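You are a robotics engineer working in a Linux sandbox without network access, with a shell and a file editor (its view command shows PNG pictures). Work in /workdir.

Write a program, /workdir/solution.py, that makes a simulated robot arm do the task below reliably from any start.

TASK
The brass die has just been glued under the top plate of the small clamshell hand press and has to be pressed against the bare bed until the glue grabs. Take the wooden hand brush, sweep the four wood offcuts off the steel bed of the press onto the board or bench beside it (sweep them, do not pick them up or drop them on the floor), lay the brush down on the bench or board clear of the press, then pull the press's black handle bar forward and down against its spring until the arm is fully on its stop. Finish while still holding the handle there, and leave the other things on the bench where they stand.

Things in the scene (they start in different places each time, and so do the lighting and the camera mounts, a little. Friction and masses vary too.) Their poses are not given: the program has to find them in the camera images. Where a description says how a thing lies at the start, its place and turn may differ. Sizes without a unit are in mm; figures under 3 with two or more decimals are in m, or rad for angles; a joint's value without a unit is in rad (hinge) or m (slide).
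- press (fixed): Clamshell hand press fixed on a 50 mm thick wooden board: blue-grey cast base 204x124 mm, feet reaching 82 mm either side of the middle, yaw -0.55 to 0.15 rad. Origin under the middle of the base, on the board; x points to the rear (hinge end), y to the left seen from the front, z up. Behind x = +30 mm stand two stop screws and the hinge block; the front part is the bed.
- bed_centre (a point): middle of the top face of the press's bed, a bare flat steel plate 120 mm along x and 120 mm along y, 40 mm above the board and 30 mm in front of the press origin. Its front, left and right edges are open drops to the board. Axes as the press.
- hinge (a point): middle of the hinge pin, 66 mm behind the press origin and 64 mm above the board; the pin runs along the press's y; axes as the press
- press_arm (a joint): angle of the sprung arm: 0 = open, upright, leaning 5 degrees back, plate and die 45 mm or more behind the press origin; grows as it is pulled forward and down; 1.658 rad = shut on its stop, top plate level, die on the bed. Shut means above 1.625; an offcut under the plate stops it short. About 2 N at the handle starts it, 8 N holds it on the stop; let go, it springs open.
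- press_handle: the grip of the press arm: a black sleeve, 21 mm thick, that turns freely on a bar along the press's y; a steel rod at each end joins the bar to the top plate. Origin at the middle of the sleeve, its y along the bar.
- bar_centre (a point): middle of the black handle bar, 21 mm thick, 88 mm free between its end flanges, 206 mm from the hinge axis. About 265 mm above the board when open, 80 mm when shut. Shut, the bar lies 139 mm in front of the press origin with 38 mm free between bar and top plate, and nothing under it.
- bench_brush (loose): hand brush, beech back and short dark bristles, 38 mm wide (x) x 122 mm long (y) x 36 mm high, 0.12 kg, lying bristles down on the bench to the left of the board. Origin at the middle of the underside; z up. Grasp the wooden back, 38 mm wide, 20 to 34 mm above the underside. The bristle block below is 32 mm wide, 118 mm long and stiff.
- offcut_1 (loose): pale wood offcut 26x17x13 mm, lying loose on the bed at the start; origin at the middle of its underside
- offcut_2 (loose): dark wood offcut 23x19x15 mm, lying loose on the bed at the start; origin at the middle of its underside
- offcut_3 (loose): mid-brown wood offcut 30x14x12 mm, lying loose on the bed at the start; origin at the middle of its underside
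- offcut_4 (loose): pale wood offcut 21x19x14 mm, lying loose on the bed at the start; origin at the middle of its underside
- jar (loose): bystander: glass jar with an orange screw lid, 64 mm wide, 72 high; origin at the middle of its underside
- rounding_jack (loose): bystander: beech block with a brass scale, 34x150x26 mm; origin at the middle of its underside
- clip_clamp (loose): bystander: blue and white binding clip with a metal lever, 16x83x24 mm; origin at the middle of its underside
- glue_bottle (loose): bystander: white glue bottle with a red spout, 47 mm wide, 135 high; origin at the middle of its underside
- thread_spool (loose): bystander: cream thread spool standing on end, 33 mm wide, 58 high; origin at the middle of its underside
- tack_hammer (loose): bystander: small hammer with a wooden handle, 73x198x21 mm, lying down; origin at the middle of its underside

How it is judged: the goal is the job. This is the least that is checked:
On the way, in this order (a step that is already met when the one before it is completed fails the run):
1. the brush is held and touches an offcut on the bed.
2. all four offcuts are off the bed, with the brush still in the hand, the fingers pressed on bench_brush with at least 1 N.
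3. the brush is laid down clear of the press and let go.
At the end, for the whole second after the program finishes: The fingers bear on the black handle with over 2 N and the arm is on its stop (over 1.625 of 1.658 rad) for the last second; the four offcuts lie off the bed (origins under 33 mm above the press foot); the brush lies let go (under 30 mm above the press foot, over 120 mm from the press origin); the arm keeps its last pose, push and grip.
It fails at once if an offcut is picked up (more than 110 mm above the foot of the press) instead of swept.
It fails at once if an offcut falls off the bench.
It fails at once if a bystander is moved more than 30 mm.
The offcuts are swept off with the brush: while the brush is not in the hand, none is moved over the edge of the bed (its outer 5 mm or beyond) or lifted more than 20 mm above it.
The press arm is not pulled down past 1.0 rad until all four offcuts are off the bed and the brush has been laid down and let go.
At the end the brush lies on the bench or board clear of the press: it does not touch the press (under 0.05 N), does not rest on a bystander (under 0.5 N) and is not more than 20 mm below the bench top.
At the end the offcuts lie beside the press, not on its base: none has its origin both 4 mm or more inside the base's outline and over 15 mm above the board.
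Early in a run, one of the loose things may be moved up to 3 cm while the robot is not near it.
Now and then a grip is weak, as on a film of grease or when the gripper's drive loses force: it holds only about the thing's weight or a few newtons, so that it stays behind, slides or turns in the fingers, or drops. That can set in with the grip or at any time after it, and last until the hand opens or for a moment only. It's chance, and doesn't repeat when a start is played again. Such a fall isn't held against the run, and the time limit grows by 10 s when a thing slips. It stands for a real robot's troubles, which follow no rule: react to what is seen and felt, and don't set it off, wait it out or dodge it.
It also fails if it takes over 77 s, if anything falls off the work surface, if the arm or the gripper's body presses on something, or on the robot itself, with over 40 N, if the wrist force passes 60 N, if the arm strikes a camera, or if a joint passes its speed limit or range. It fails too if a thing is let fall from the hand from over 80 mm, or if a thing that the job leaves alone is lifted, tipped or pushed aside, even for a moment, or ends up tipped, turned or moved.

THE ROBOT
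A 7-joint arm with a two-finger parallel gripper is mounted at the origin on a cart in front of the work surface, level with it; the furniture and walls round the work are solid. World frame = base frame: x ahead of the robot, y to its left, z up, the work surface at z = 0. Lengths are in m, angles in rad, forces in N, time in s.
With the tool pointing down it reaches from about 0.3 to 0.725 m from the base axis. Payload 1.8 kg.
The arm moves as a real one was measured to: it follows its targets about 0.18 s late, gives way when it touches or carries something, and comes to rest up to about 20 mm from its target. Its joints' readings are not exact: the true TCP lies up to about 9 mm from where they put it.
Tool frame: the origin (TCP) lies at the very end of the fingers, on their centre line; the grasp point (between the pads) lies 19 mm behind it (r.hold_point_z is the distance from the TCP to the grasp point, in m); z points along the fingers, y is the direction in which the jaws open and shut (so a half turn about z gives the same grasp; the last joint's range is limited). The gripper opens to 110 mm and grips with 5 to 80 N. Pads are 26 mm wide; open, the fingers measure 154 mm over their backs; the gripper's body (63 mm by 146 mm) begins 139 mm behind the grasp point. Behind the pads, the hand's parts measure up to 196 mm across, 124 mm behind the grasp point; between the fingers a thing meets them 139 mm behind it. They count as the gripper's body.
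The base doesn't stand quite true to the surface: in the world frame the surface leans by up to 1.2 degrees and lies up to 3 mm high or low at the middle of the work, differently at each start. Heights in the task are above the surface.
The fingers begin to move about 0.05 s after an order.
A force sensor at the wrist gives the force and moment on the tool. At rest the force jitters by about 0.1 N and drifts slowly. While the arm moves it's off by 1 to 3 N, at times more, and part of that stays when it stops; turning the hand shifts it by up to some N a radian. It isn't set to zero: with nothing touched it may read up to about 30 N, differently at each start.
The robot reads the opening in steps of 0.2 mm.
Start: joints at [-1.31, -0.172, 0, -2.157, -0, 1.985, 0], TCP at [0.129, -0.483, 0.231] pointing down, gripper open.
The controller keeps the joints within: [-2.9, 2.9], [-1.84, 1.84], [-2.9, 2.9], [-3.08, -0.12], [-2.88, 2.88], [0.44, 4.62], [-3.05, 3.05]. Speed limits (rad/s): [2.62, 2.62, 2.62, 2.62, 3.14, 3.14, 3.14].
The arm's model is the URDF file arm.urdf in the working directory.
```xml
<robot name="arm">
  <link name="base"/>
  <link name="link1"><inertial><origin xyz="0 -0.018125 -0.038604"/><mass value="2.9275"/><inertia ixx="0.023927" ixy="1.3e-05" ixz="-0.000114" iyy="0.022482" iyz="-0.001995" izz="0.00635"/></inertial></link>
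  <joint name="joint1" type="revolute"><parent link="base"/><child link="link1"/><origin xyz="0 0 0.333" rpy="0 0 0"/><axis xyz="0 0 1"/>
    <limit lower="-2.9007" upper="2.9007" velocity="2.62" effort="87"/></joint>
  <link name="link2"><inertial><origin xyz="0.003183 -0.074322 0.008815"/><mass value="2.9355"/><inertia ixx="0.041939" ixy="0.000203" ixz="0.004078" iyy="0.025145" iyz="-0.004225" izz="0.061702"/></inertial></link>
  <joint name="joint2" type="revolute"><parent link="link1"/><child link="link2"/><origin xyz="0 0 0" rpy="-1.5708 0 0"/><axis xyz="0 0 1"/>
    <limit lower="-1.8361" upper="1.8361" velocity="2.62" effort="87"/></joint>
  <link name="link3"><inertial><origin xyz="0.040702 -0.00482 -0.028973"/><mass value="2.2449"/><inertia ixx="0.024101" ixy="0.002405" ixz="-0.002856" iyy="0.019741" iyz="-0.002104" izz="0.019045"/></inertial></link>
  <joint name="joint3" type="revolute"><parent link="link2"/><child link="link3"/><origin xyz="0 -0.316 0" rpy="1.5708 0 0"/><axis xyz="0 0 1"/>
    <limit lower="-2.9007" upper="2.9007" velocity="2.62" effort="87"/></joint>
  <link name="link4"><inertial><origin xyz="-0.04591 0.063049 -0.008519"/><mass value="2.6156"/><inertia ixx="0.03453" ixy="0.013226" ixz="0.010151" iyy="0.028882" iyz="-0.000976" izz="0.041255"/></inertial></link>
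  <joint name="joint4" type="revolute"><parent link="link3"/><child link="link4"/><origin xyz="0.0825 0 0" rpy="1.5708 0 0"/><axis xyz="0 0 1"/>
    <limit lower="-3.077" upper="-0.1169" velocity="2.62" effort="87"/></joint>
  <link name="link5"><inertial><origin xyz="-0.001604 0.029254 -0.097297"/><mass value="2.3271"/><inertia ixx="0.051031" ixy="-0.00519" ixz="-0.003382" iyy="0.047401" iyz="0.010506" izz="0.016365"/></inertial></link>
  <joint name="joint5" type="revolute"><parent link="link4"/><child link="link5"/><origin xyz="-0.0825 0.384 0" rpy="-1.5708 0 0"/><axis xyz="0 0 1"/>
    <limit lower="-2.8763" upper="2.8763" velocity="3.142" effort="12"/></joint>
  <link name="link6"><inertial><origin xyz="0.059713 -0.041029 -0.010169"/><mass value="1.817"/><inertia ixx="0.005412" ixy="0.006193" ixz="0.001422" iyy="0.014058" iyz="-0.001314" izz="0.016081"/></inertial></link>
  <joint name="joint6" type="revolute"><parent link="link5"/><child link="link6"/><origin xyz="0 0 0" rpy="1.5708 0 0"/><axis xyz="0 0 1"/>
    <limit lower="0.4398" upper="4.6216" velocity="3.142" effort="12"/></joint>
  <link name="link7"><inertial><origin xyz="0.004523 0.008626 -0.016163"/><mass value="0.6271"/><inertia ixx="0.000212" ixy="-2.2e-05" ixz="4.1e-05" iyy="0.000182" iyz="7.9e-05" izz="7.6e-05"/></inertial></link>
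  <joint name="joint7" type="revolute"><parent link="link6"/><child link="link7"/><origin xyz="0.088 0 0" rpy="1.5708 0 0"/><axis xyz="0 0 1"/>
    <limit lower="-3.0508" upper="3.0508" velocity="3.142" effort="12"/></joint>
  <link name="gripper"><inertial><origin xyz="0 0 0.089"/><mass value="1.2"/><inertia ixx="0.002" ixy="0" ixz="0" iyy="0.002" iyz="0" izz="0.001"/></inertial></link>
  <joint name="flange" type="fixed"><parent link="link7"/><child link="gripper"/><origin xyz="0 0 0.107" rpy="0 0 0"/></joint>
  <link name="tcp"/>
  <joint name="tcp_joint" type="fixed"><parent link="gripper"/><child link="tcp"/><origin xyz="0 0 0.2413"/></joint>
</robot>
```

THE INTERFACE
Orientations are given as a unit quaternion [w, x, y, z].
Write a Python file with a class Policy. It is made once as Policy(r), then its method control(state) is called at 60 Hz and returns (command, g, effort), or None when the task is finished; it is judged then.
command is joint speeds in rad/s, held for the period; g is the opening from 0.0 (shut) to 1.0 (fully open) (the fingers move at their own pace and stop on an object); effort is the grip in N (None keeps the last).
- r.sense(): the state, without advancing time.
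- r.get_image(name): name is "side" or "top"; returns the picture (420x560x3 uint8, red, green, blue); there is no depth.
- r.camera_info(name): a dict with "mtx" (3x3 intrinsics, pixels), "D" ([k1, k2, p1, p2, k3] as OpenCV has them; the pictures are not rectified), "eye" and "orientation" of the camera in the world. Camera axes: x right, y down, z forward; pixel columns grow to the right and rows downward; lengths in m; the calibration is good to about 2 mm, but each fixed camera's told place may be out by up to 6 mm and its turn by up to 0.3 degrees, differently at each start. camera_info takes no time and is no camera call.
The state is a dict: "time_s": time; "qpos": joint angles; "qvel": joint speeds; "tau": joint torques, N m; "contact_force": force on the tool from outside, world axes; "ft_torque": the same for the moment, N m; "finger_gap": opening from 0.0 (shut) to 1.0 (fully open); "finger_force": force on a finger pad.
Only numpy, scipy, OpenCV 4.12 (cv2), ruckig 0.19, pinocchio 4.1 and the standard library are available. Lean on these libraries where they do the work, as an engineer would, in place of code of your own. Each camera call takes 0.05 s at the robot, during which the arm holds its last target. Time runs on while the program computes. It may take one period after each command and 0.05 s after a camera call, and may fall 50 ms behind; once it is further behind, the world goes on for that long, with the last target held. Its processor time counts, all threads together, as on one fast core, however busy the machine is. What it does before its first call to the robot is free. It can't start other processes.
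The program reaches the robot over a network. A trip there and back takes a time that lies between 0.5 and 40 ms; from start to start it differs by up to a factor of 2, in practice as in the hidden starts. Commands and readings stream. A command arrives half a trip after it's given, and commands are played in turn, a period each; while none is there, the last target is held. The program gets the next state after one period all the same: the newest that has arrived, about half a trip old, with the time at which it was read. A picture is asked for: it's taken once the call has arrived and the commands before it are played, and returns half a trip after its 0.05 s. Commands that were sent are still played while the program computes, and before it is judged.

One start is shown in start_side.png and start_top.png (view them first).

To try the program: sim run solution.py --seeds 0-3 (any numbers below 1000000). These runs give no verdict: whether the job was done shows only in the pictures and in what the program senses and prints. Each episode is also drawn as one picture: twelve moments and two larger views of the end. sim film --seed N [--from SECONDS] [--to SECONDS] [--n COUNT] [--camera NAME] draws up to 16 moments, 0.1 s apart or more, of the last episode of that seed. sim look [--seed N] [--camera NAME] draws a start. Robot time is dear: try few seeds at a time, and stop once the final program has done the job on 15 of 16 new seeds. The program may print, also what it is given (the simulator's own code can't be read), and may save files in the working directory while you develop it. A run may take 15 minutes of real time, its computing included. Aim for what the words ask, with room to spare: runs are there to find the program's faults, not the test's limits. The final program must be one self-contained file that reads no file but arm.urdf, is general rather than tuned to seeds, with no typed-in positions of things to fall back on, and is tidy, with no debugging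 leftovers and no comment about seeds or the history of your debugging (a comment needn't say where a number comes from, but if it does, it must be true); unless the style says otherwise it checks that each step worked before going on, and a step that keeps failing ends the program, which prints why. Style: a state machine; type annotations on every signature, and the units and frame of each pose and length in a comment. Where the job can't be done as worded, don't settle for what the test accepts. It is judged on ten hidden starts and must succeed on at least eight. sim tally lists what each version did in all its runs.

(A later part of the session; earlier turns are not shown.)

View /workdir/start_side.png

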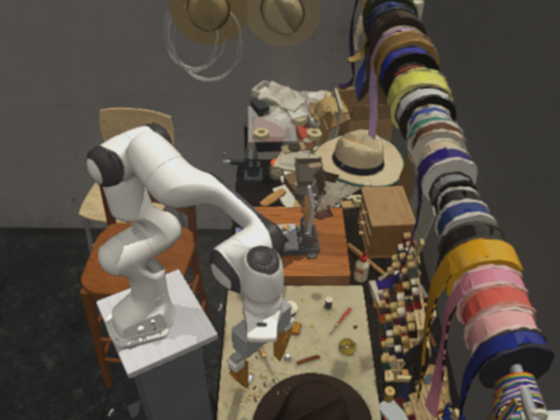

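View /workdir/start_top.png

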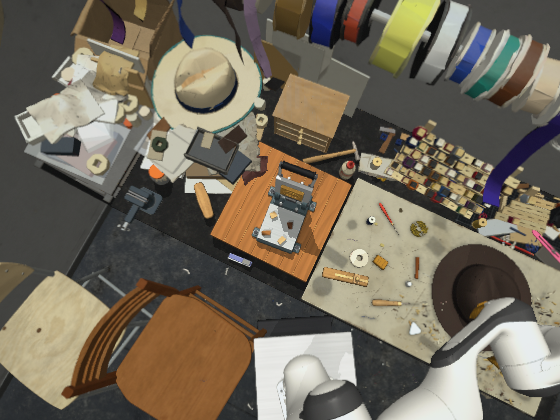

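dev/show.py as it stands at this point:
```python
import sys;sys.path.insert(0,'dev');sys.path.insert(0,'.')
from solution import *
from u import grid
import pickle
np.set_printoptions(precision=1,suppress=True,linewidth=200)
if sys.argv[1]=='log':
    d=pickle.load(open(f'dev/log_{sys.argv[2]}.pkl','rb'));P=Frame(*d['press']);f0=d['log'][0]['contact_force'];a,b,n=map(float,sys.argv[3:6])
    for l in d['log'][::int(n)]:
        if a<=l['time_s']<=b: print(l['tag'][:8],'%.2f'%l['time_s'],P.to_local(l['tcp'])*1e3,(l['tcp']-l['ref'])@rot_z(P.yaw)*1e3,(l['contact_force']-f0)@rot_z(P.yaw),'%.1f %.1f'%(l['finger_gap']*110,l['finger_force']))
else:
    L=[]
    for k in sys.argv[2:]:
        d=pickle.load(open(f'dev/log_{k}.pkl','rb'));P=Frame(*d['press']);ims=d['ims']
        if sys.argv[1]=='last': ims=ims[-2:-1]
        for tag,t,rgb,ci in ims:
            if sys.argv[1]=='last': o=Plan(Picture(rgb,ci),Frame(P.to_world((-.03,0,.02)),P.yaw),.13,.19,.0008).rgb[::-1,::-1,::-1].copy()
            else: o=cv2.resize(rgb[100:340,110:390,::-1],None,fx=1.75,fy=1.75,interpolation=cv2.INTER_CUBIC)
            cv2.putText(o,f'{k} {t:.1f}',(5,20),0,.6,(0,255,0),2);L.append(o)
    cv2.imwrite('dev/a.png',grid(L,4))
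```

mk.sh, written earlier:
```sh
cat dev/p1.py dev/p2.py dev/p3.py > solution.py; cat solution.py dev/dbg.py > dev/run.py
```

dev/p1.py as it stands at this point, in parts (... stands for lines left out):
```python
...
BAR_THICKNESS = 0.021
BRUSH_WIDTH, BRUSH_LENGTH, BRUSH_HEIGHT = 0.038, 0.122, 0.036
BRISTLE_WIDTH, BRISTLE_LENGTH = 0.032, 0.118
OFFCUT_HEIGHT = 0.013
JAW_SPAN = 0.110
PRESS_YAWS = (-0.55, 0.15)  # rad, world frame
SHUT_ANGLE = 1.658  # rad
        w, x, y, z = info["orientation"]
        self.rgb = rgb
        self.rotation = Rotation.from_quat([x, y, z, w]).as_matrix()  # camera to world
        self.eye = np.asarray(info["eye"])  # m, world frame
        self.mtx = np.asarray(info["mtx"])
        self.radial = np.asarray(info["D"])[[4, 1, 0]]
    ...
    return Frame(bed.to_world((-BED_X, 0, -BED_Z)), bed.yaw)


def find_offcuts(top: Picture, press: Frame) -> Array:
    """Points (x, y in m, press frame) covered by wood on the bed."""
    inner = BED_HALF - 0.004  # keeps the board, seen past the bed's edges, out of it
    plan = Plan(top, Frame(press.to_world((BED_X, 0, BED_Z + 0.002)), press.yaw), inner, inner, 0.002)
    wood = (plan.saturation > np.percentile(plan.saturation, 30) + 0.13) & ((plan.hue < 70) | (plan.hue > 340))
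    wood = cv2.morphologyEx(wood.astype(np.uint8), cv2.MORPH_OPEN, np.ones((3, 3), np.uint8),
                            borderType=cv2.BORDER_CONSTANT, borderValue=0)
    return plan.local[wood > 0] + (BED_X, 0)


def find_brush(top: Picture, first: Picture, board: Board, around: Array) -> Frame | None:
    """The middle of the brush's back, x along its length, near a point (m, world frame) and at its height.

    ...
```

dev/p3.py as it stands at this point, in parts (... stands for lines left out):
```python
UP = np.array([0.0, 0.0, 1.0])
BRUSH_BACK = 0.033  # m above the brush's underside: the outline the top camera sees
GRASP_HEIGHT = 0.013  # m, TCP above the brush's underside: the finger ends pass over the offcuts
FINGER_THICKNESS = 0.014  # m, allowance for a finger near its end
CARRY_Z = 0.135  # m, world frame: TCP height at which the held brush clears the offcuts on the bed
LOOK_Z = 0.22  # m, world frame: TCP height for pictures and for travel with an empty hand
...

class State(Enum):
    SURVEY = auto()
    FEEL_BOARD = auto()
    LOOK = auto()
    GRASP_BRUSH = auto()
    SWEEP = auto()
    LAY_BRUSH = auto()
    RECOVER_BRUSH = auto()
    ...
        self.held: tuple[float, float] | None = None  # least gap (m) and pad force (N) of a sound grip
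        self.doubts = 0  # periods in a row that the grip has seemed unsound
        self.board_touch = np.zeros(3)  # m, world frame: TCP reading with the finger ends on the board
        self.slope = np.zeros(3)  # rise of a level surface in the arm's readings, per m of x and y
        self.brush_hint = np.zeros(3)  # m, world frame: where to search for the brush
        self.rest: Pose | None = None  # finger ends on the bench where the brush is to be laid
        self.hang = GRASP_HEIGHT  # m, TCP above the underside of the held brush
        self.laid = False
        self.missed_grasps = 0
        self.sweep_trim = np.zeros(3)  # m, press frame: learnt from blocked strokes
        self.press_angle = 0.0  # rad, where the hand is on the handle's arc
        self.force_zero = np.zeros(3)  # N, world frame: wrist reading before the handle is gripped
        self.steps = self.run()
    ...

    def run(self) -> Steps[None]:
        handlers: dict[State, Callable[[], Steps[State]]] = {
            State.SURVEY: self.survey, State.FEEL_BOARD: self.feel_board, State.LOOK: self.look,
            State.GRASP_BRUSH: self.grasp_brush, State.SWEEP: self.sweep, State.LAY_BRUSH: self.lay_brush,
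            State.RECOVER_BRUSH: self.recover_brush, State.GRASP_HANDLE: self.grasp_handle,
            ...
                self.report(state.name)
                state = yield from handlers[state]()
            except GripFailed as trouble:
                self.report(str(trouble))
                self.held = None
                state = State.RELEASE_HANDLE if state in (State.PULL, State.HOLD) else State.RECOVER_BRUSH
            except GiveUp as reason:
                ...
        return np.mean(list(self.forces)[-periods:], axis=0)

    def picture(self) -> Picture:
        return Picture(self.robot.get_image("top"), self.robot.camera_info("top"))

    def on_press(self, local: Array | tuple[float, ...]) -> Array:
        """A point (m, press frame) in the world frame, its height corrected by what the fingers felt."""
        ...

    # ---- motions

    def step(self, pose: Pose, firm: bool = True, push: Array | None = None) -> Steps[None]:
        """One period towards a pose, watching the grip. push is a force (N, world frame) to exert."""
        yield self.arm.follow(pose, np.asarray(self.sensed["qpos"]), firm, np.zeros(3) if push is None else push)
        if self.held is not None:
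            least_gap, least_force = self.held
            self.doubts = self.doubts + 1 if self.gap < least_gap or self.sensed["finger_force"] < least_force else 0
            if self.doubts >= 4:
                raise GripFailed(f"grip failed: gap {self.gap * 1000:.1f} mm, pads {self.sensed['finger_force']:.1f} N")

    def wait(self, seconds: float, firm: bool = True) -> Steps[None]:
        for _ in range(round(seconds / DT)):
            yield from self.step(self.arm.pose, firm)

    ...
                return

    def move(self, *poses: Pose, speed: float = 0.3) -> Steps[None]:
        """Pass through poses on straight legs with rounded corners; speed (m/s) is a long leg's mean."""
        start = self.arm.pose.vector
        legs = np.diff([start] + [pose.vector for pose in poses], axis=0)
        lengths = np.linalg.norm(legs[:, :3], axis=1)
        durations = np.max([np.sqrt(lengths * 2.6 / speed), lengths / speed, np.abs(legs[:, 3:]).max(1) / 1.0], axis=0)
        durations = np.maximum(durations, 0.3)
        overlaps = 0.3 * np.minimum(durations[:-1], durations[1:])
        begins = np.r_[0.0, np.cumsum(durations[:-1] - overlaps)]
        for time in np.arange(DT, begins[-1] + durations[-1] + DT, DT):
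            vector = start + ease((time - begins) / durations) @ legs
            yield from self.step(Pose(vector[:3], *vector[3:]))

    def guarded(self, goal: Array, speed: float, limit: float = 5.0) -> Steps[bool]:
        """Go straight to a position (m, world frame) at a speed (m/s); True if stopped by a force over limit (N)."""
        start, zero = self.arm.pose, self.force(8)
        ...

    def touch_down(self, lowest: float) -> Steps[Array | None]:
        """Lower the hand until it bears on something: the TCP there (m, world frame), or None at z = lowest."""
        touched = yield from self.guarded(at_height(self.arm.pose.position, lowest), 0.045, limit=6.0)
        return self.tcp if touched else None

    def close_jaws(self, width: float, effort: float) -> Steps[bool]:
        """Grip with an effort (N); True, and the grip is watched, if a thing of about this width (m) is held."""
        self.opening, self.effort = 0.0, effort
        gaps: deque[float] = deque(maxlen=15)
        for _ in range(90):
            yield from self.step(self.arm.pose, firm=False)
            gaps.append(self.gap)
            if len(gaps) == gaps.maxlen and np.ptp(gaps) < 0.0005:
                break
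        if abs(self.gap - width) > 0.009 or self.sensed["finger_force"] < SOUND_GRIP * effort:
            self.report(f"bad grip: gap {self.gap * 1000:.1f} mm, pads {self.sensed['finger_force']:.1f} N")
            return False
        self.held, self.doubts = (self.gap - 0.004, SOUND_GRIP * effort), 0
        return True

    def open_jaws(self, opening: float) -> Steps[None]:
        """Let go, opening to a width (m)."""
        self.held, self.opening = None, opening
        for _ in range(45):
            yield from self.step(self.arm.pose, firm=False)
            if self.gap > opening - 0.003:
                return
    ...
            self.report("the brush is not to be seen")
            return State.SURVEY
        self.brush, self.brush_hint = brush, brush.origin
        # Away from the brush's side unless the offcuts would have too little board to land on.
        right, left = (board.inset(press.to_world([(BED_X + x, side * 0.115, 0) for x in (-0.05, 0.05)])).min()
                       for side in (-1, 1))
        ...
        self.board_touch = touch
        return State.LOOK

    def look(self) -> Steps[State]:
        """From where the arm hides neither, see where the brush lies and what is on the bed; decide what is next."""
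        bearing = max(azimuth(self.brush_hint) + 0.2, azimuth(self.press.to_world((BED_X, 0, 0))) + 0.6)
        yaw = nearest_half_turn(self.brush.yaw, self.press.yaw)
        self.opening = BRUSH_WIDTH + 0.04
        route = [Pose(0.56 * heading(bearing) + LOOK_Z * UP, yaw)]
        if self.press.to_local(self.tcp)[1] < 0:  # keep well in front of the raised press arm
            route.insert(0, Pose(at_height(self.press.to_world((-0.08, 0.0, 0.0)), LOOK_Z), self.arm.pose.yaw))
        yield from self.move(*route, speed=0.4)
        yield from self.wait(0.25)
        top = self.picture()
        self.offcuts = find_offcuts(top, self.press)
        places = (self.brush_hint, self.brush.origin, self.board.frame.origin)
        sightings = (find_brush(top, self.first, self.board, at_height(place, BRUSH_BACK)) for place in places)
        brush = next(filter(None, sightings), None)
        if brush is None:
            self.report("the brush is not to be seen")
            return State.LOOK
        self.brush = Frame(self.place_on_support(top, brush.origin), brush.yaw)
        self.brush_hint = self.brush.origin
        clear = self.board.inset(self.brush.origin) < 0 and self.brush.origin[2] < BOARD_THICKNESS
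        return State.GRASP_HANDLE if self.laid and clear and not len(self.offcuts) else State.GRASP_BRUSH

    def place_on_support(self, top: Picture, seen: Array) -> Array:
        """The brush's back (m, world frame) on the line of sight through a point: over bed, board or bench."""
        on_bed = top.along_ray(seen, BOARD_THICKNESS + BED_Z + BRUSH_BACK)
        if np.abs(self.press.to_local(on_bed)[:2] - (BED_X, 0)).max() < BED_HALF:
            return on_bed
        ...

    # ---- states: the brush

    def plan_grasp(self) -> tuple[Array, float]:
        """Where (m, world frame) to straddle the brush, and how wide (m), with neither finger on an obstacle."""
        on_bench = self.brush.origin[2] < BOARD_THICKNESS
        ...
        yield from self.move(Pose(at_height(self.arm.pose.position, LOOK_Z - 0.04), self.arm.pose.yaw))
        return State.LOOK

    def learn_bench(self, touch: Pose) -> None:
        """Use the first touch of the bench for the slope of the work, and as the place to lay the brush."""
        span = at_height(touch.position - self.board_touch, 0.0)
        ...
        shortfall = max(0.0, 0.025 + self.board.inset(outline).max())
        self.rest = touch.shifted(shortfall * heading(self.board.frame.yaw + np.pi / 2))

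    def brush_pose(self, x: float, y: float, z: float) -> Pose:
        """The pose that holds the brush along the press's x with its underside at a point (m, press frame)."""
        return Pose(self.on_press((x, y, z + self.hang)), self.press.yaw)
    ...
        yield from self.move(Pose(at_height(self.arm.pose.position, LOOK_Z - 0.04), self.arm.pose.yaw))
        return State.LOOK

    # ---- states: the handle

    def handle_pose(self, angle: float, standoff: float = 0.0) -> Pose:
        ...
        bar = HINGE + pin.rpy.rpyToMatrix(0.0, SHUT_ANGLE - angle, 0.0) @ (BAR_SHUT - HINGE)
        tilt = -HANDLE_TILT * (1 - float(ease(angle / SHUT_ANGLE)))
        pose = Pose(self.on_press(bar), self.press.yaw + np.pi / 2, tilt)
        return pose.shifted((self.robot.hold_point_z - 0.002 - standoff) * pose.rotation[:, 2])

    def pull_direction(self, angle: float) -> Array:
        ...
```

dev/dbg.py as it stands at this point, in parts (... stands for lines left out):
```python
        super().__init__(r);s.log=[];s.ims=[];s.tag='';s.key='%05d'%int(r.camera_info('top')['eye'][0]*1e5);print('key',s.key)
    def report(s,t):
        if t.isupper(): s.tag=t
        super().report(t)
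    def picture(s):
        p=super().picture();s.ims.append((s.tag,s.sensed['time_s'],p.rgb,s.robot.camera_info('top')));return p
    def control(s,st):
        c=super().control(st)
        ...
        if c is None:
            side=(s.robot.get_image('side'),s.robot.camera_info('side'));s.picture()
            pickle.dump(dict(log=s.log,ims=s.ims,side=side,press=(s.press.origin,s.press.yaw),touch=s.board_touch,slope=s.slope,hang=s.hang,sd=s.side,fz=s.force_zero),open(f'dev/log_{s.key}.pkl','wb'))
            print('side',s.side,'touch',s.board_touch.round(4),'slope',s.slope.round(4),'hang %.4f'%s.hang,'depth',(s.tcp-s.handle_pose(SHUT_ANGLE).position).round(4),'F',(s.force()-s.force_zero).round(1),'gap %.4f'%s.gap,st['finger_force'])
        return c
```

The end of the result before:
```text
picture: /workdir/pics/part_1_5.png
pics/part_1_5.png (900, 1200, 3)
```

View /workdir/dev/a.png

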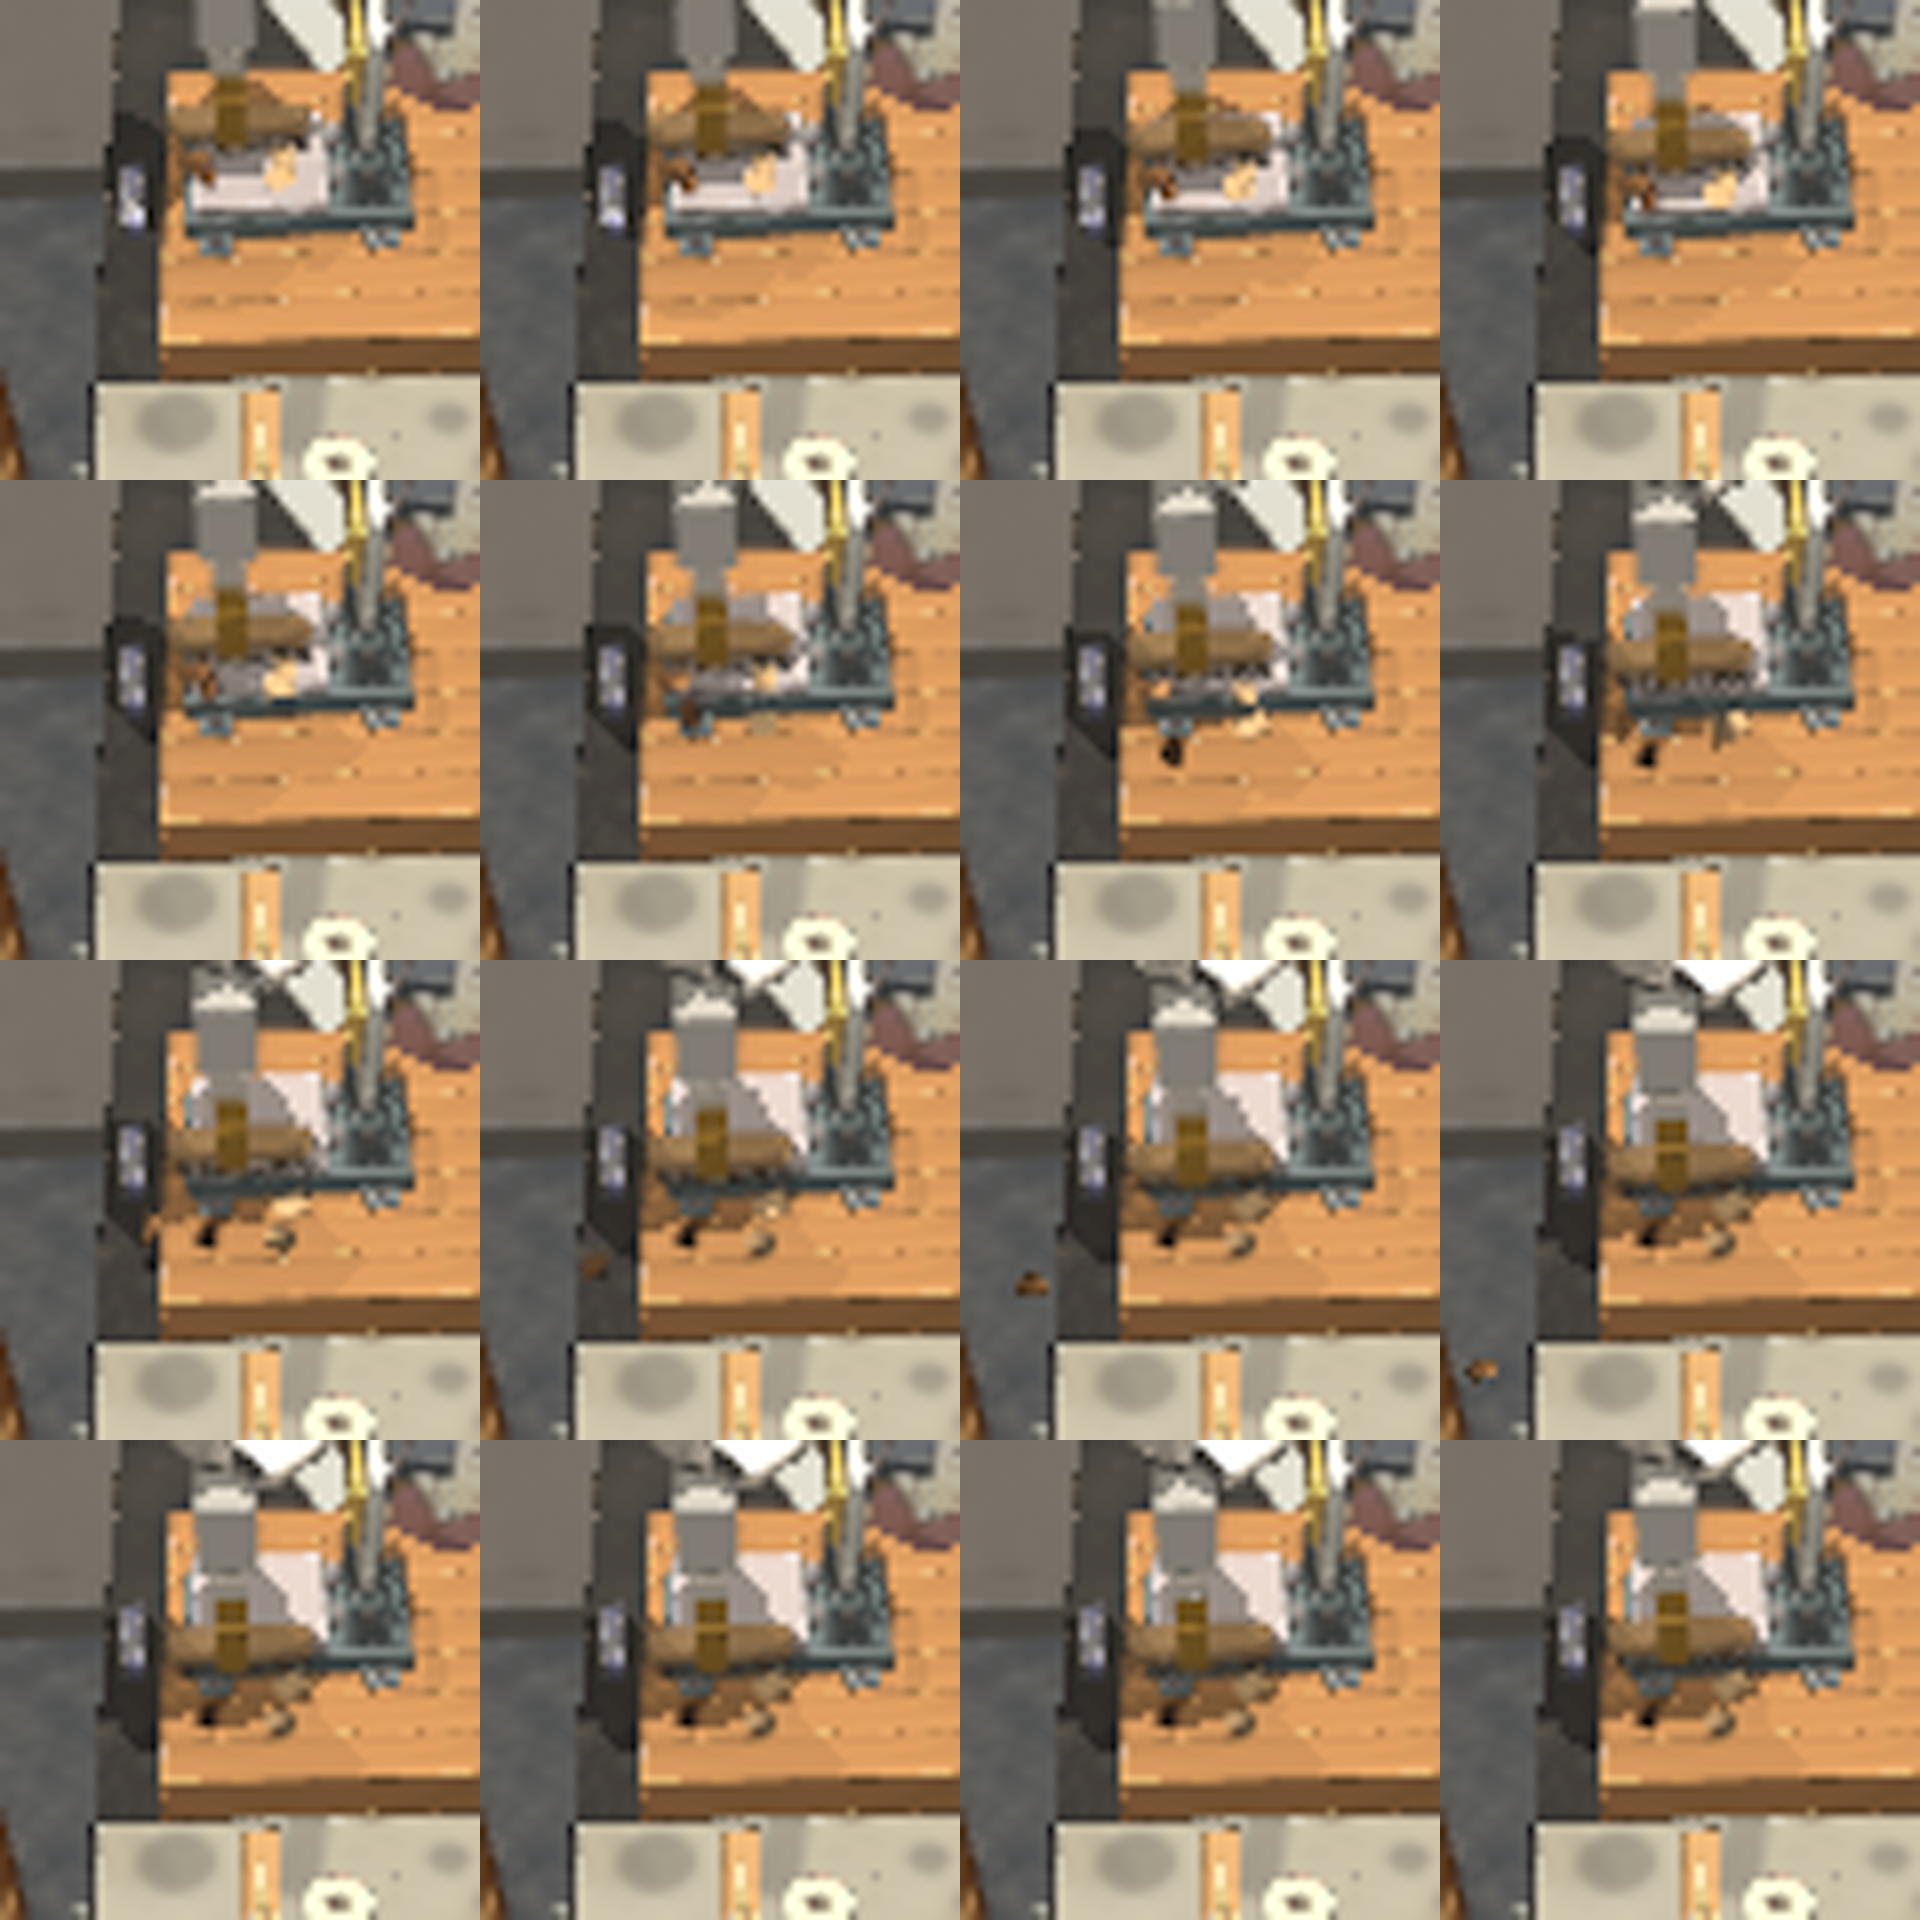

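```bash
cd /workdir; python3 - <<'E'
def rep(a,b):
    global s
    assert s.count(a)==1,a
    s=s.replace(a,b)
def between(a,b,new):
    global s
    i=s.index(a);j=s.index(b,i);s=s[:i]+new+s[j:]
s=open('dev/p1.py').read()
rep("OFFCUT_HEIGHT = 0.013\n","")
between('def find_offcuts','def find_brush','''def find_offcuts(top: Picture, press: Frame) -> Array:
    """Points (x, y in m, press frame) covered by wood on the bed, or on the base just before or behind it."""
    middle = Frame(press.to_world((BED_X, 0, BED_Z + 0.002)), press.yaw)
    plan = Plan(top, middle, BED_HALF + 0.006, BED_HALF - 0.004, 0.002)  # the board beside the bed is left out
    wood = (plan.saturation > np.percentile(plan.saturation, 30) + 0.13) & ((plan.hue < 70) | (plan.hue > 340))
    wood = cv2.morphologyEx(wood.astype(np.uint8), cv2.MORPH_OPEN, np.ones((3, 3), np.uint8),
                            borderType=cv2.BORDER_CONSTANT, borderValue=0)
    return plan.local[wood > 0] + (BED_X, 0)


''')
rep("self.eye = np.asarray(info[\"eye\"])","self.eye = np.array(info[\"eye\"])")
open('dev/p1.py','w').write(s)

s=open('dev/p3.py').read()
between("FINGER_THICKNESS =","LOOK_Z =","""FINGER_THICKNESS = 0.022  # m, a finger as far up as the board's edge
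TIP_HALF = (0.012, 0.006)  # m, tool frame: half size along x and y of the shut fingers' end
FRONT_FOOT_X = (-0.090, -0.062)  # m, press frame: front and rear end of the front feet
CARRY_Z = 0.135  # m, world frame: TCP height at which the held brush clears the offcuts on the bed
""")
rep("    FEEL_BOARD = auto()\n","    FEEL_PRESS = auto()\n")
rep("    GRASP_BRUSH = auto()\n","    FREE_BRUSH = auto()\n    GRASP_BRUSH = auto()\n    GATHER = auto()\n")
between("            State.SURVEY: self.survey","        }\n","""            State.SURVEY: self.survey, State.FEEL_PRESS: self.feel_press, State.LOOK: self.look,
            State.FREE_BRUSH: self.free_brush, State.GRASP_BRUSH: self.grasp_brush, State.GATHER: self.gather,
            State.SWEEP: self.sweep, State.LAY_BRUSH: self.lay_brush, State.RECOVER_BRUSH: self.recover_brush,
            State.GRASP_HANDLE: self.grasp_handle, State.PULL: self.pull, State.HOLD: self.hold,
            State.RELEASE_HANDLE: self.release_handle,
""")
rep("        self.missed_grasps = 0\n        self.sweep_trim = np.zeros(3)  # m, press frame: learnt from blocked strokes\n",
    "        self.blocked_grasps = 0  # in a row\n        self.lift = 0.0  # m, extra height of the strokes, raised when the brush catches\n")
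rep("        self.slope = np.zeros(3)","        self.camera_error = np.zeros(3)  # m, world frame: where a thing is felt, less where it is seen\n        self.slope = np.zeros(3)")
rep("""        return Picture(self.robot.get_image("top"), self.robot.camera_info("top"))
""","""        picture = Picture(self.robot.get_image("top"), self.robot.camera_info("top"))
        picture.eye += self.camera_error
        return picture
""")
between("    def step(self","    def wait(",'''    def step(self, pose: Pose, firm: bool = True, push: Array | None = None) -> Steps[None]:
        """One period towards a pose, exerting a force push (N, world frame); stops if the grip has failed."""
        yield self.arm.follow(pose, np.asarray(self.sensed["qpos"]), firm, np.zeros(3) if push is None else push)
        if self.held is not None:
            least_gap, least_force = self.held
            self.doubts = self.doubts + 1 if self.gap < least_gap or self.sensed["finger_force"] < least_force else 0
            if self.doubts >= 4:
                self.held = None
                raise GripFailed(f"grip failed: gap {self.gap * 1000:.1f} mm, pads {self.sensed['finger_force']:.1f} N")

''')
rep("""                self.report(str(trouble))
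                self.held = None
""","""                self.report(str(trouble))
""")
rep('''        """Pass through poses on straight legs with rounded corners; speed (m/s) is a long leg's mean."""
''','''        """Pass through poses on straight legs with rounded corners; speed (m/s) is a long leg's mean.

        If the grip fails, the leg under way is finished first: a jolt would fling the thing out.
        """
''')
between("        for time in np.arange(DT, begins","    def guarded",'''        time, failure = 0.0, None
        while time < begins[-1] + durations[-1]:
            time += DT
            vector = start + ease((time - begins) / durations) @ legs
            try:
                yield from self.step(Pose(vector[:3], *vector[3:]))
            except GripFailed as trouble:
                failure, begun = trouble, begins < time
                legs, begins, durations = legs[begun], begins[begun], durations[begun]
        if failure is not None:
            raise failure

''')
between("    def close_jaws","    def open_jaws",'''    def close_jaws(self, width: float, effort: float) -> Steps[bool]:
        """Grip with an effort (N); True, and the grip is watched, if a thing of about this width (m) is held."""
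        for _ in range(3):
            self.opening, self.effort = 0.0, effort
            gaps: deque[float] = deque(maxlen=15)
            for _ in range(90):
                yield from self.step(self.arm.pose, firm=False)
                gaps.append(self.gap)
                if len(gaps) == gaps.maxlen and np.ptp(gaps) < 0.0005:
                    break
            if abs(self.gap - width) > 0.010:
                return False
            if self.sensed["finger_force"] > SOUND_GRIP * effort:
                self.held, self.doubts = (self.gap - 0.005, SOUND_GRIP * effort), 0
                return True
            self.report(f"weak grip of {self.sensed['finger_force']:.1f} N: gripping again")
            yield from self.open_jaws(width + 0.016)
        return False

''')
between("        # Away from the brush's side","    def look(",'''        # To the right, away from the brush, unless the offcuts would have too little board to land on.
        right, left = (board.inset(press.to_world([(x, side * 0.115, 0) for x in (-0.075, 0.02)])).min()
                       for side in (-1, 1))
        self.side = 1.0 if right < 0.02 and left > right else -1.0
        return State.FEEL_PRESS

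    def feel_press(self) -> Steps[State]:
        """Touch the board, a foot and the front of the base: camera and joints disagree by up to a centimetre."""
        def at(x: float, y: float, z: float) -> Pose:
            """A pose in the press frame (m), y towards the side swept to."""
            return Pose(self.on_press((x, self.side * y, z)), self.press.yaw)

        self.opening, self.board_touch = 0.0, self.board.frame.origin
        outside, foot_x, front = FOOT_Y + 0.026, float(np.mean(FRONT_FOOT_X)), -BASE_HALF[0] - 0.032
        detour = [at(-0.08, 0.0, 0.13)] if self.side > 0 else []
        yield from self.move(*detour, at(-0.035, outside, 0.12), at(-0.035, outside, 0.022), speed=0.4)
        yield from self.settle(0.005)
        touch = yield from self.touch_down(BOARD_THICKNESS - 0.025)
        felt = []  # m, press frame: TCP against the foot, then against the front of the base
        if touch is not None and abs(touch[2] - BOARD_THICKNESS) < 0.018:
            self.board_touch = touch
            probes = (([at(-0.035, outside, 0.004), at(foot_x, outside, 0.004)], at(foot_x, FOOT_Y - 0.014, 0.004)),
                      ([at(foot_x, outside, 0.012), at(front, outside - 0.01, 0.016), at(front, 0.04, 0.016)],
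                       at(-BASE_HALF[0] + 0.008, 0.04, 0.016)))
            for route, goal in probes:
                yield from self.move(*route)
                yield from self.settle(0.003)
                if (yield from self.guarded(goal.position, 0.04, limit=4.5)):
                    felt.append(self.press.to_local(self.tcp))
            yield from self.move(at(front + 0.008, 0.04, 0.07))
        if len(felt) < 2:
            self.report("the press was not felt where it was seen")
            yield from self.move(Pose(at_height(self.arm.pose.position, LOOK_Z), self.press.yaw))
            return State.FEEL_PRESS
        error = (felt[1][0] + BASE_HALF[0] + TIP_HALF[0], felt[0][1] - self.side * (FOOT_Y + TIP_HALF[1]), 0.0)
        self.camera_error = rot_z(self.press.yaw) @ error
        for position in (self.first.eye, self.board.frame.origin, self.press.origin):
            position += self.camera_error
        return State.LOOK

''')
between("    def look(","    def place_on_support",'''    def look(self) -> Steps[State]:
        """From where the arm hides neither, see where the brush lies and what is on the bed; decide what is next."""
        bearing = max(azimuth(self.brush_hint) + 0.2, azimuth(self.press.to_world((BED_X, 0, 0))) + 0.6)
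        self.opening = BRUSH_WIDTH + 0.032
        route = [Pose(0.56 * heading(bearing) + LOOK_Z * UP, self.grasp_yaw())]
        x, y, _ = self.press.to_local(self.tcp)
        if y < 0 and x > -0.08:  # keep well in front of the raised press arm
            route.insert(0, Pose(at_height(self.press.to_world((-0.08, 0.0, 0.0)), LOOK_Z), self.arm.pose.yaw))
        yield from self.move(*route, speed=0.4)
        yield from self.wait(0.2)
        top = self.picture()
        self.offcuts = find_offcuts(top, self.press)
        places = (self.brush_hint, self.brush.origin, self.board.frame.origin)
        sightings = (find_brush(top, self.first, self.board, at_height(place, BRUSH_BACK)) for place in places)
        brush = next(filter(None, sightings), None)
        if brush is None:
            self.report("the brush is not to be seen")
            return State.LOOK
        self.brush = Frame(self.place_on_support(top, brush.origin), brush.yaw)
        self.brush_hint = self.brush.origin
        on_bench = self.brush.origin[2] < BOARD_THICKNESS
        if self.laid and on_bench and not len(self.offcuts):
            return State.GRASP_HANDLE
        return State.FREE_BRUSH if min(self.room_beside_brush()) < FINGER_THICKNESS + 0.010 else State.GRASP_BRUSH

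''')
between("    def plan_grasp","    def learn_bench",'''    def grasp_yaw(self) -> float:
        """The tool yaw (rad) along the brush from which both strokes are the shortest turn away."""
        return nearest_half_turn(self.brush.yaw, self.press.yaw + np.pi / 4)

    def room_beside_brush(self) -> tuple[float, float]:
        """Free width (m) to the right and left of the brush's middle, up to the board's edge or the press."""
        steps = np.arange(0, 0.07, 0.002)
        rooms = []
        for sign in (-1, 1):
            flank = self.brush.to_world([[(x, sign * (BRUSH_WIDTH / 2 + y), 0) for x in (-0.014, 0.014)] for y in steps])
            blocked = (np.abs(self.press.to_local(flank)[..., :2]) < BASE_HALF).all(-1)
            blocked &= self.brush.origin[2] < BOARD_THICKNESS + BED_Z
            if self.brush.origin[2] < BOARD_THICKNESS:
                blocked |= self.board.inset(flank) > 0
            rooms.append(float(np.min(steps[blocked.any(1)], initial=steps[-1])))
        return rooms[0], rooms[1]

    def hover_over_brush(self, finger: float) -> Steps[None]:
        """Bring the open jaws over the brush, sharing tight room between the two sides of a finger this thick (m)."""
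        right, left = np.clip((np.array(self.room_beside_brush()) - finger) / 2, 0.002, 0.016)
        search = (0.0, 0.006, -0.006, 0.012, -0.012)[self.blocked_grasps % 5]
        spot = self.brush.to_world((0, (left - right) / 2 + search, 0))
        self.opening = BRUSH_WIDTH + right + left
        height = self.brush.origin[2] + 0.05
        yield from self.move(Pose(at_height(spot, max(height + 0.02, CARRY_Z)), self.grasp_yaw()),
                             Pose(at_height(spot, height), self.grasp_yaw()))
        yield from self.settle(0.003)

    def free_brush(self) -> Steps[State]:
        """The brush lies too close to something for a full grasp: pinch the top of its back and draw it away."""
        right, left = self.room_beside_brush()
        yield from self.hover_over_brush(0.6 * FINGER_THICKNESS)
        yield from self.touch_down(self.brush.origin[2] - 0.014 + self.board_touch[2] - BOARD_THICKNESS)
        if not (yield from self.close_jaws(BRUSH_WIDTH, BRUSH_GRIP / 2)):
            self.blocked_grasps += 1
            return (yield from self.leave_brush("the brush is not in the fingers"))
        away = np.sign(left - right) * (0.05 - min(left, right)) * heading(self.brush.yaw + np.pi / 2)
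        self.held = None  # the brush stays on its support, and the next look shows where it got to
        yield from self.move(self.arm.pose.shifted(away + 0.002 * UP), speed=0.1)
        return (yield from self.leave_brush("the brush has been drawn clear"))

    def grasp_brush(self) -> Steps[State]:
        """Straddle the brush, feel for what it lies on, rise to the height of its back and grip."""
        support = self.brush.origin[2] - BRUSH_BACK
        yield from self.hover_over_brush(FINGER_THICKNESS)
        for _ in range(3):
            aim = self.arm.pose
            touch = yield from self.touch_down(support - 0.022)
            if touch is None or touch[2] > support + 0.021:
                self.blocked_grasps += 1
                return (yield from self.leave_brush("the fingers did not get down beside the brush"))
            pushed_aside = at_height(touch - aim.position, 0.0)
            yield from self.move(Pose(touch + GRASP_HEIGHT * UP + 0.5 * pushed_aside, aim.yaw))
            yield from self.settle(0.0015)
            if np.linalg.norm(pushed_aside) < 0.0025:  # more means a finger's sloping back met an edge
                break
        if not (yield from self.close_jaws(BRUSH_WIDTH, BRUSH_GRIP)):
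            return (yield from self.leave_brush("the brush is not in the fingers"))
        self.hang, self.laid, self.blocked_grasps = self.tcp[2] - touch[2], False, 0
        if self.rest is None:
            self.learn_bench(Pose(touch, aim.yaw))
        if not len(self.offcuts):
            return State.LAY_BRUSH
        return State.GATHER if self.offcuts[:, 0].min() < FRONT_FOOT_X[1] - 0.004 else State.SWEEP

    def leave_brush(self, reason: str) -> Steps[State]:
        self.report(reason)
        yield from self.open_jaws(max(self.opening, BRUSH_WIDTH + 0.008))
        yield from self.move(Pose(at_height(self.arm.pose.position, self.brush.origin[2] + 0.08), self.arm.pose.yaw))
        return State.LOOK

''')
between("    def brush_pose","    # ---- states: the handle",'''    def brush_pose(self, x: float, y: float, above_bed: float, turn: float = 0.0) -> Pose:
        """The pose for the middle of the brush's underside (m, press frame), turned (rad) from the press's x."""
        return Pose(self.on_press((x, y, BED_Z + above_bed + self.hang)), self.press.yaw + turn)

    def carry(self, *poses: Pose) -> Steps[None]:
        """Lift the brush and take it through poses. Clutter stands by the board, so it crosses the bed's front."""
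        now = self.arm.pose
        gate = self.brush_pose(BED_X - BED_HALF, BED_HALF, 0.03)
        route = [Pose(at_height(now.position, gate.position[2]), now.yaw), *poses]
        here, there = (self.press.to_local(pose.position) for pose in (now, poses[0]))
        if (here[1] > 0.12) != (there[1] > 0.12) and max(here[0], there[0]) > BED_X - BED_HALF:
            route.insert(1, Pose(gate.position, poses[0].yaw if here[1] > 0.12 else now.yaw))
        yield from self.move(*route, speed=0.28)

    def lower_brush(self, pose: Pose) -> Steps[float]:
        """Lower the brush to the start of a stroke; returns how far (m) above it something stopped it, else 0."""
        yield from self.settle(0.003)
        if (yield from self.guarded(pose.position, 0.06)) and self.tcp[2] - pose.position[2] > 0.003:
            return self.tcp[2] - pose.position[2]
        yield from self.settle(0.0015)
        return 0.0

    def gather(self) -> Steps[State]:
        """Push the offcuts back from the front of the bed. Falling on a foot, they would bounce off the bench."""
        y = float(np.clip(self.offcuts[:, 1].min() + self.offcuts[:, 1].max(), -0.01, 0.01)) / 2
        begin = self.offcuts[:, 0].min() - BRISTLE_WIDTH / 2 - 0.012
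        end = FRONT_FOOT_X[1] - BRISTLE_WIDTH / 2 + 0.002
        for _ in range(3):
            height = SWEEP_CLEARANCE + self.lift
            yield from self.carry(self.brush_pose(begin, y, 0.03, np.pi / 2))
            if (yield from self.lower_brush(self.brush_pose(begin, y, height, np.pi / 2))):
                self.report("the brush came down on something")
                begin -= 0.008
            elif (yield from self.guarded(self.brush_pose(end, y, height, np.pi / 2).position, 0.05, limit=6.0)):
                self.report("the brush caught on the bed")
                self.lift += 0.003
            else:
                yield from self.move(self.brush_pose(end - 0.005, y, height + 0.003, np.pi / 2))
                self.offcuts[:, 0] = np.maximum(self.offcuts[:, 0], FRONT_FOOT_X[1])
                return State.SWEEP
        return State.LAY_BRUSH

    def sweep(self) -> Steps[State]:
        """One stroke across the bed, the brush's rear end just clear of the stop screws."""
        x = BED_X + BED_HALF - 0.003 - BRISTLE_LENGTH / 2
        side, margin = self.side, 0.010  # m, between the bristles and the first offcut
        for _ in range(4):
            height = SWEEP_CLEARANCE + self.lift
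            begin = side * ((side * self.offcuts[:, 1]).min() - BRISTLE_WIDTH / 2 - margin)
            yield from self.carry(self.brush_pose(x, begin, 0.03))
            short = yield from self.lower_brush(self.brush_pose(x, begin, height))
            if short > 0.016:  # higher than any offcut
                self.report("there is clutter over the start of the stroke")
                side, margin = (side, 0.003) if margin > 0.003 else (-side, 0.010)
            elif short:
                self.report("the brush came down on an offcut")
                margin += 0.008
            else:
                end = side * (BED_HALF - BRISTLE_WIDTH / 2 + 0.012)
                caught = yield from self.guarded(self.brush_pose(x, end, height).position, 0.07, limit=6.0)
                reached = side * self.press.to_local(self.tcp)[1]
                if not caught or reached > BED_HALF - BRISTLE_WIDTH / 2:
                    break
                self.report("the brush caught on the press")
                if reached < -BED_HALF - 0.005:
                    self.lift += 0.003
                else:
                    x -= 0.005
        return State.LAY_BRUSH

    def lay_brush(self) -> Steps[State]:
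        """Set the brush down on the bench where it was taken from, and let go once it bears."""
        assert self.rest is not None
        rest, yaw = self.rest.position, nearest_half_turn(self.rest.yaw, self.press.yaw + np.pi / 4)
        over, low = Pose(at_height(rest, CARRY_Z - 0.015), yaw), Pose(rest + (self.hang + 0.035) * UP, yaw)
        if np.linalg.norm((self.arm.pose.position - rest)[:2]) > 0.03:
            yield from self.carry(over, low)
        else:
            yield from self.move(low)
        yield from self.settle(0.005)
        touch = yield from self.touch_down(rest[2] - 0.01)
        if touch is None:
            raise GiveUp("no bench under the brush")
        yield from self.open_jaws(BRUSH_WIDTH + 0.018)
        self.laid = touch[2] < rest[2] + self.hang + 0.02
        self.brush, self.brush_hint = Frame(touch, yaw), touch
        yield from self.move(over)
        return State.LOOK

    def recover_brush(self) -> Steps[State]:
        """After a slip: set the brush down for a fresh grip if it is still between the fingers, else go and find it."""
        self.brush_hint = self.tcp
        yield from self.wait(0.3)
        if self.gap > BRUSH_WIDTH / 2:
            self.held, self.doubts = (BRUSH_WIDTH / 2, 0.0), 0
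            return State.LAY_BRUSH
        yield from self.move(Pose(at_height(self.arm.pose.position, LOOK_Z - 0.04), self.arm.pose.yaw))
        return State.LOOK

''')
rep("0.045, limit=6.0","0.05, limit=6.0")
rep("hold_point_z - 0.002","hold_point_z - 0.003")
open('dev/p3.py','w').write(s)
s=open('dev/dbg.py').read()
rep("print('side',s.side,","R=rot_z(s.press.yaw);print('err',(s.camera_error@R*1e3).round(1),'cam',((np.array([.56,.041,.05])-s.board.frame.origin+s.camera_error)@R*1e3).round(1),'press',s.board.frame.to_local(s.press.origin).round(3),'%.2f'%s.press.yaw);print('side',s.side,")
rep("s.ims.append((s.tag,s.sensed['time_s'],p.rgb,s.robot.camera_info('top')))","s.ims.append((s.tag,s.sensed['time_s'],p.rgb,dict(s.robot.camera_info('top'),eye=p.eye)))")
rep("        super().report(t)\n","        if not t.isupper() or t in('LOOK','SWEEP','PULL'): super().report(t)\n")
open('dev/dbg.py','w').write(s)
E
sh dev/mk.sh; cat > dev/go.sh <<'E'
p=$1; shift; rm -f dev/out_*; for s in "$@"; do echo $s; done | xargs -P4 -I{} sh -c "sim run $p --seeds {} > dev/out_{} 2>&1"; for s in "$@"; do cat dev/out_$s; done | grep -v -e '^1 run' -e printed: -e drawn | sed 's/peaks (.*limit)//'
python3 dev/show.py last $(for s in "$@"; do grep -h key dev/out_$s | awk '{print $2}'; done)
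E
sh dev/go.sh dev/run.py 5 4 11 1
```

View /workdir/dev/a.png

```text
seed 5: ran (42.82 s, 0.2 s of it while the program computed)
  : {'wrist_N': 22.13, 'joint_speed': 0.67}
    key 25815
      8.7 s  LOOK
     20.1 s  SWEEP
     30.6 s  LOOK
     36.2 s  PULL
     41.3 s  done: the press is held shut
    err [10.2  3.7  0. ] cam [0.7 3.  0. ] press [-0.06   0.006 -0.   ] -0.51
    side -1.0 touch [ 0.4259 -0.0037  0.0503] slope [0.0067 0.0184 0.    ] hang 0.0134 depth [-0.0028  0.0035 -0.0033] F [ 3.6  4.5 21.4] gap 0.0169 80.10536495887209
seed 4: ran (59.53 s, 0.36 s of it while the program computed)
  : {'wrist_N': 22.67, 'joint_speed': 0.68}
    key 30049
      9.1 s  LOOK
     13.9 s  the fingers did not get down beside the brush
     14.8 s  LOOK
     21.2 s  weak grip of 3.9 N: gripping again
     22.8 s  grip failed: gap 36.3 mm, pads 10.2 N
     26.1 s  LOOK
     36.8 s  SWEEP
     47.1 s  LOOK
     52.8 s  PULL
     58.0 s  done: the press is held shut
    err [14.4  6.   0. ] cam [4.3 3.3 0. ] press [ 0.016  0.073 -0.   ] -0.65
    side -1.0 touch [0.5114 0.0305 0.0561] slope [-0.0008 -0.0031 -0.    ] hang 0.0132 depth [-0.0041  0.0009 -0.0031] F [ 2.2  2.4 21.8] gap 0.0135 80.23192388849566
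seed 11: ran (43.35 s, 0.21 s of it while the program computed)
  : {'wrist_N': 22.08, 'joint_speed': 0.66}
    key 24706
      9.5 s  LOOK
     20.8 s  SWEEP
     31.0 s  LOOK
     36.7 s  PULL
     41.9 s  done: the press is held shut
    err [15.6 11.4  0. ] cam [6.2 7.1 0. ] press [-0.038  0.067 -0.   ] -0.68
    side -1.0 touch [0.4556 0.0549 0.049 ] slope [-0.0001 -0.0002 -0.    ] hang 0.0133 depth [-0.0034  0.0033 -0.0079] F [ 3.2  3.9 21.1] gap 0.0169 79.94118917325977
seed 1: ran (44.34 s, 0.19 s of it while the program computed)
  : {'wrist_N': 21.8, 'joint_speed': 0.64}
    key 30544
      8.6 s  LOOK
     21.0 s  SWEEP
     32.2 s  LOOK
     37.8 s  PULL
     42.9 s  done: the press is held shut
    err [13.3 -8.3  0. ] cam [ 3.9 -6.7  0. ] press [ 0.041 -0.015 -0.   ] -0.02
    side -1.0 touch [ 0.5469 -0.0935  0.0529] slope [-0.0004 -0.0023 -0.    ] hang 0.0132 depth [-0.0029  0.0044 -0.0005] F [ 3.3  4.1 21.5] gap 0.0169 80.04637860925868
```

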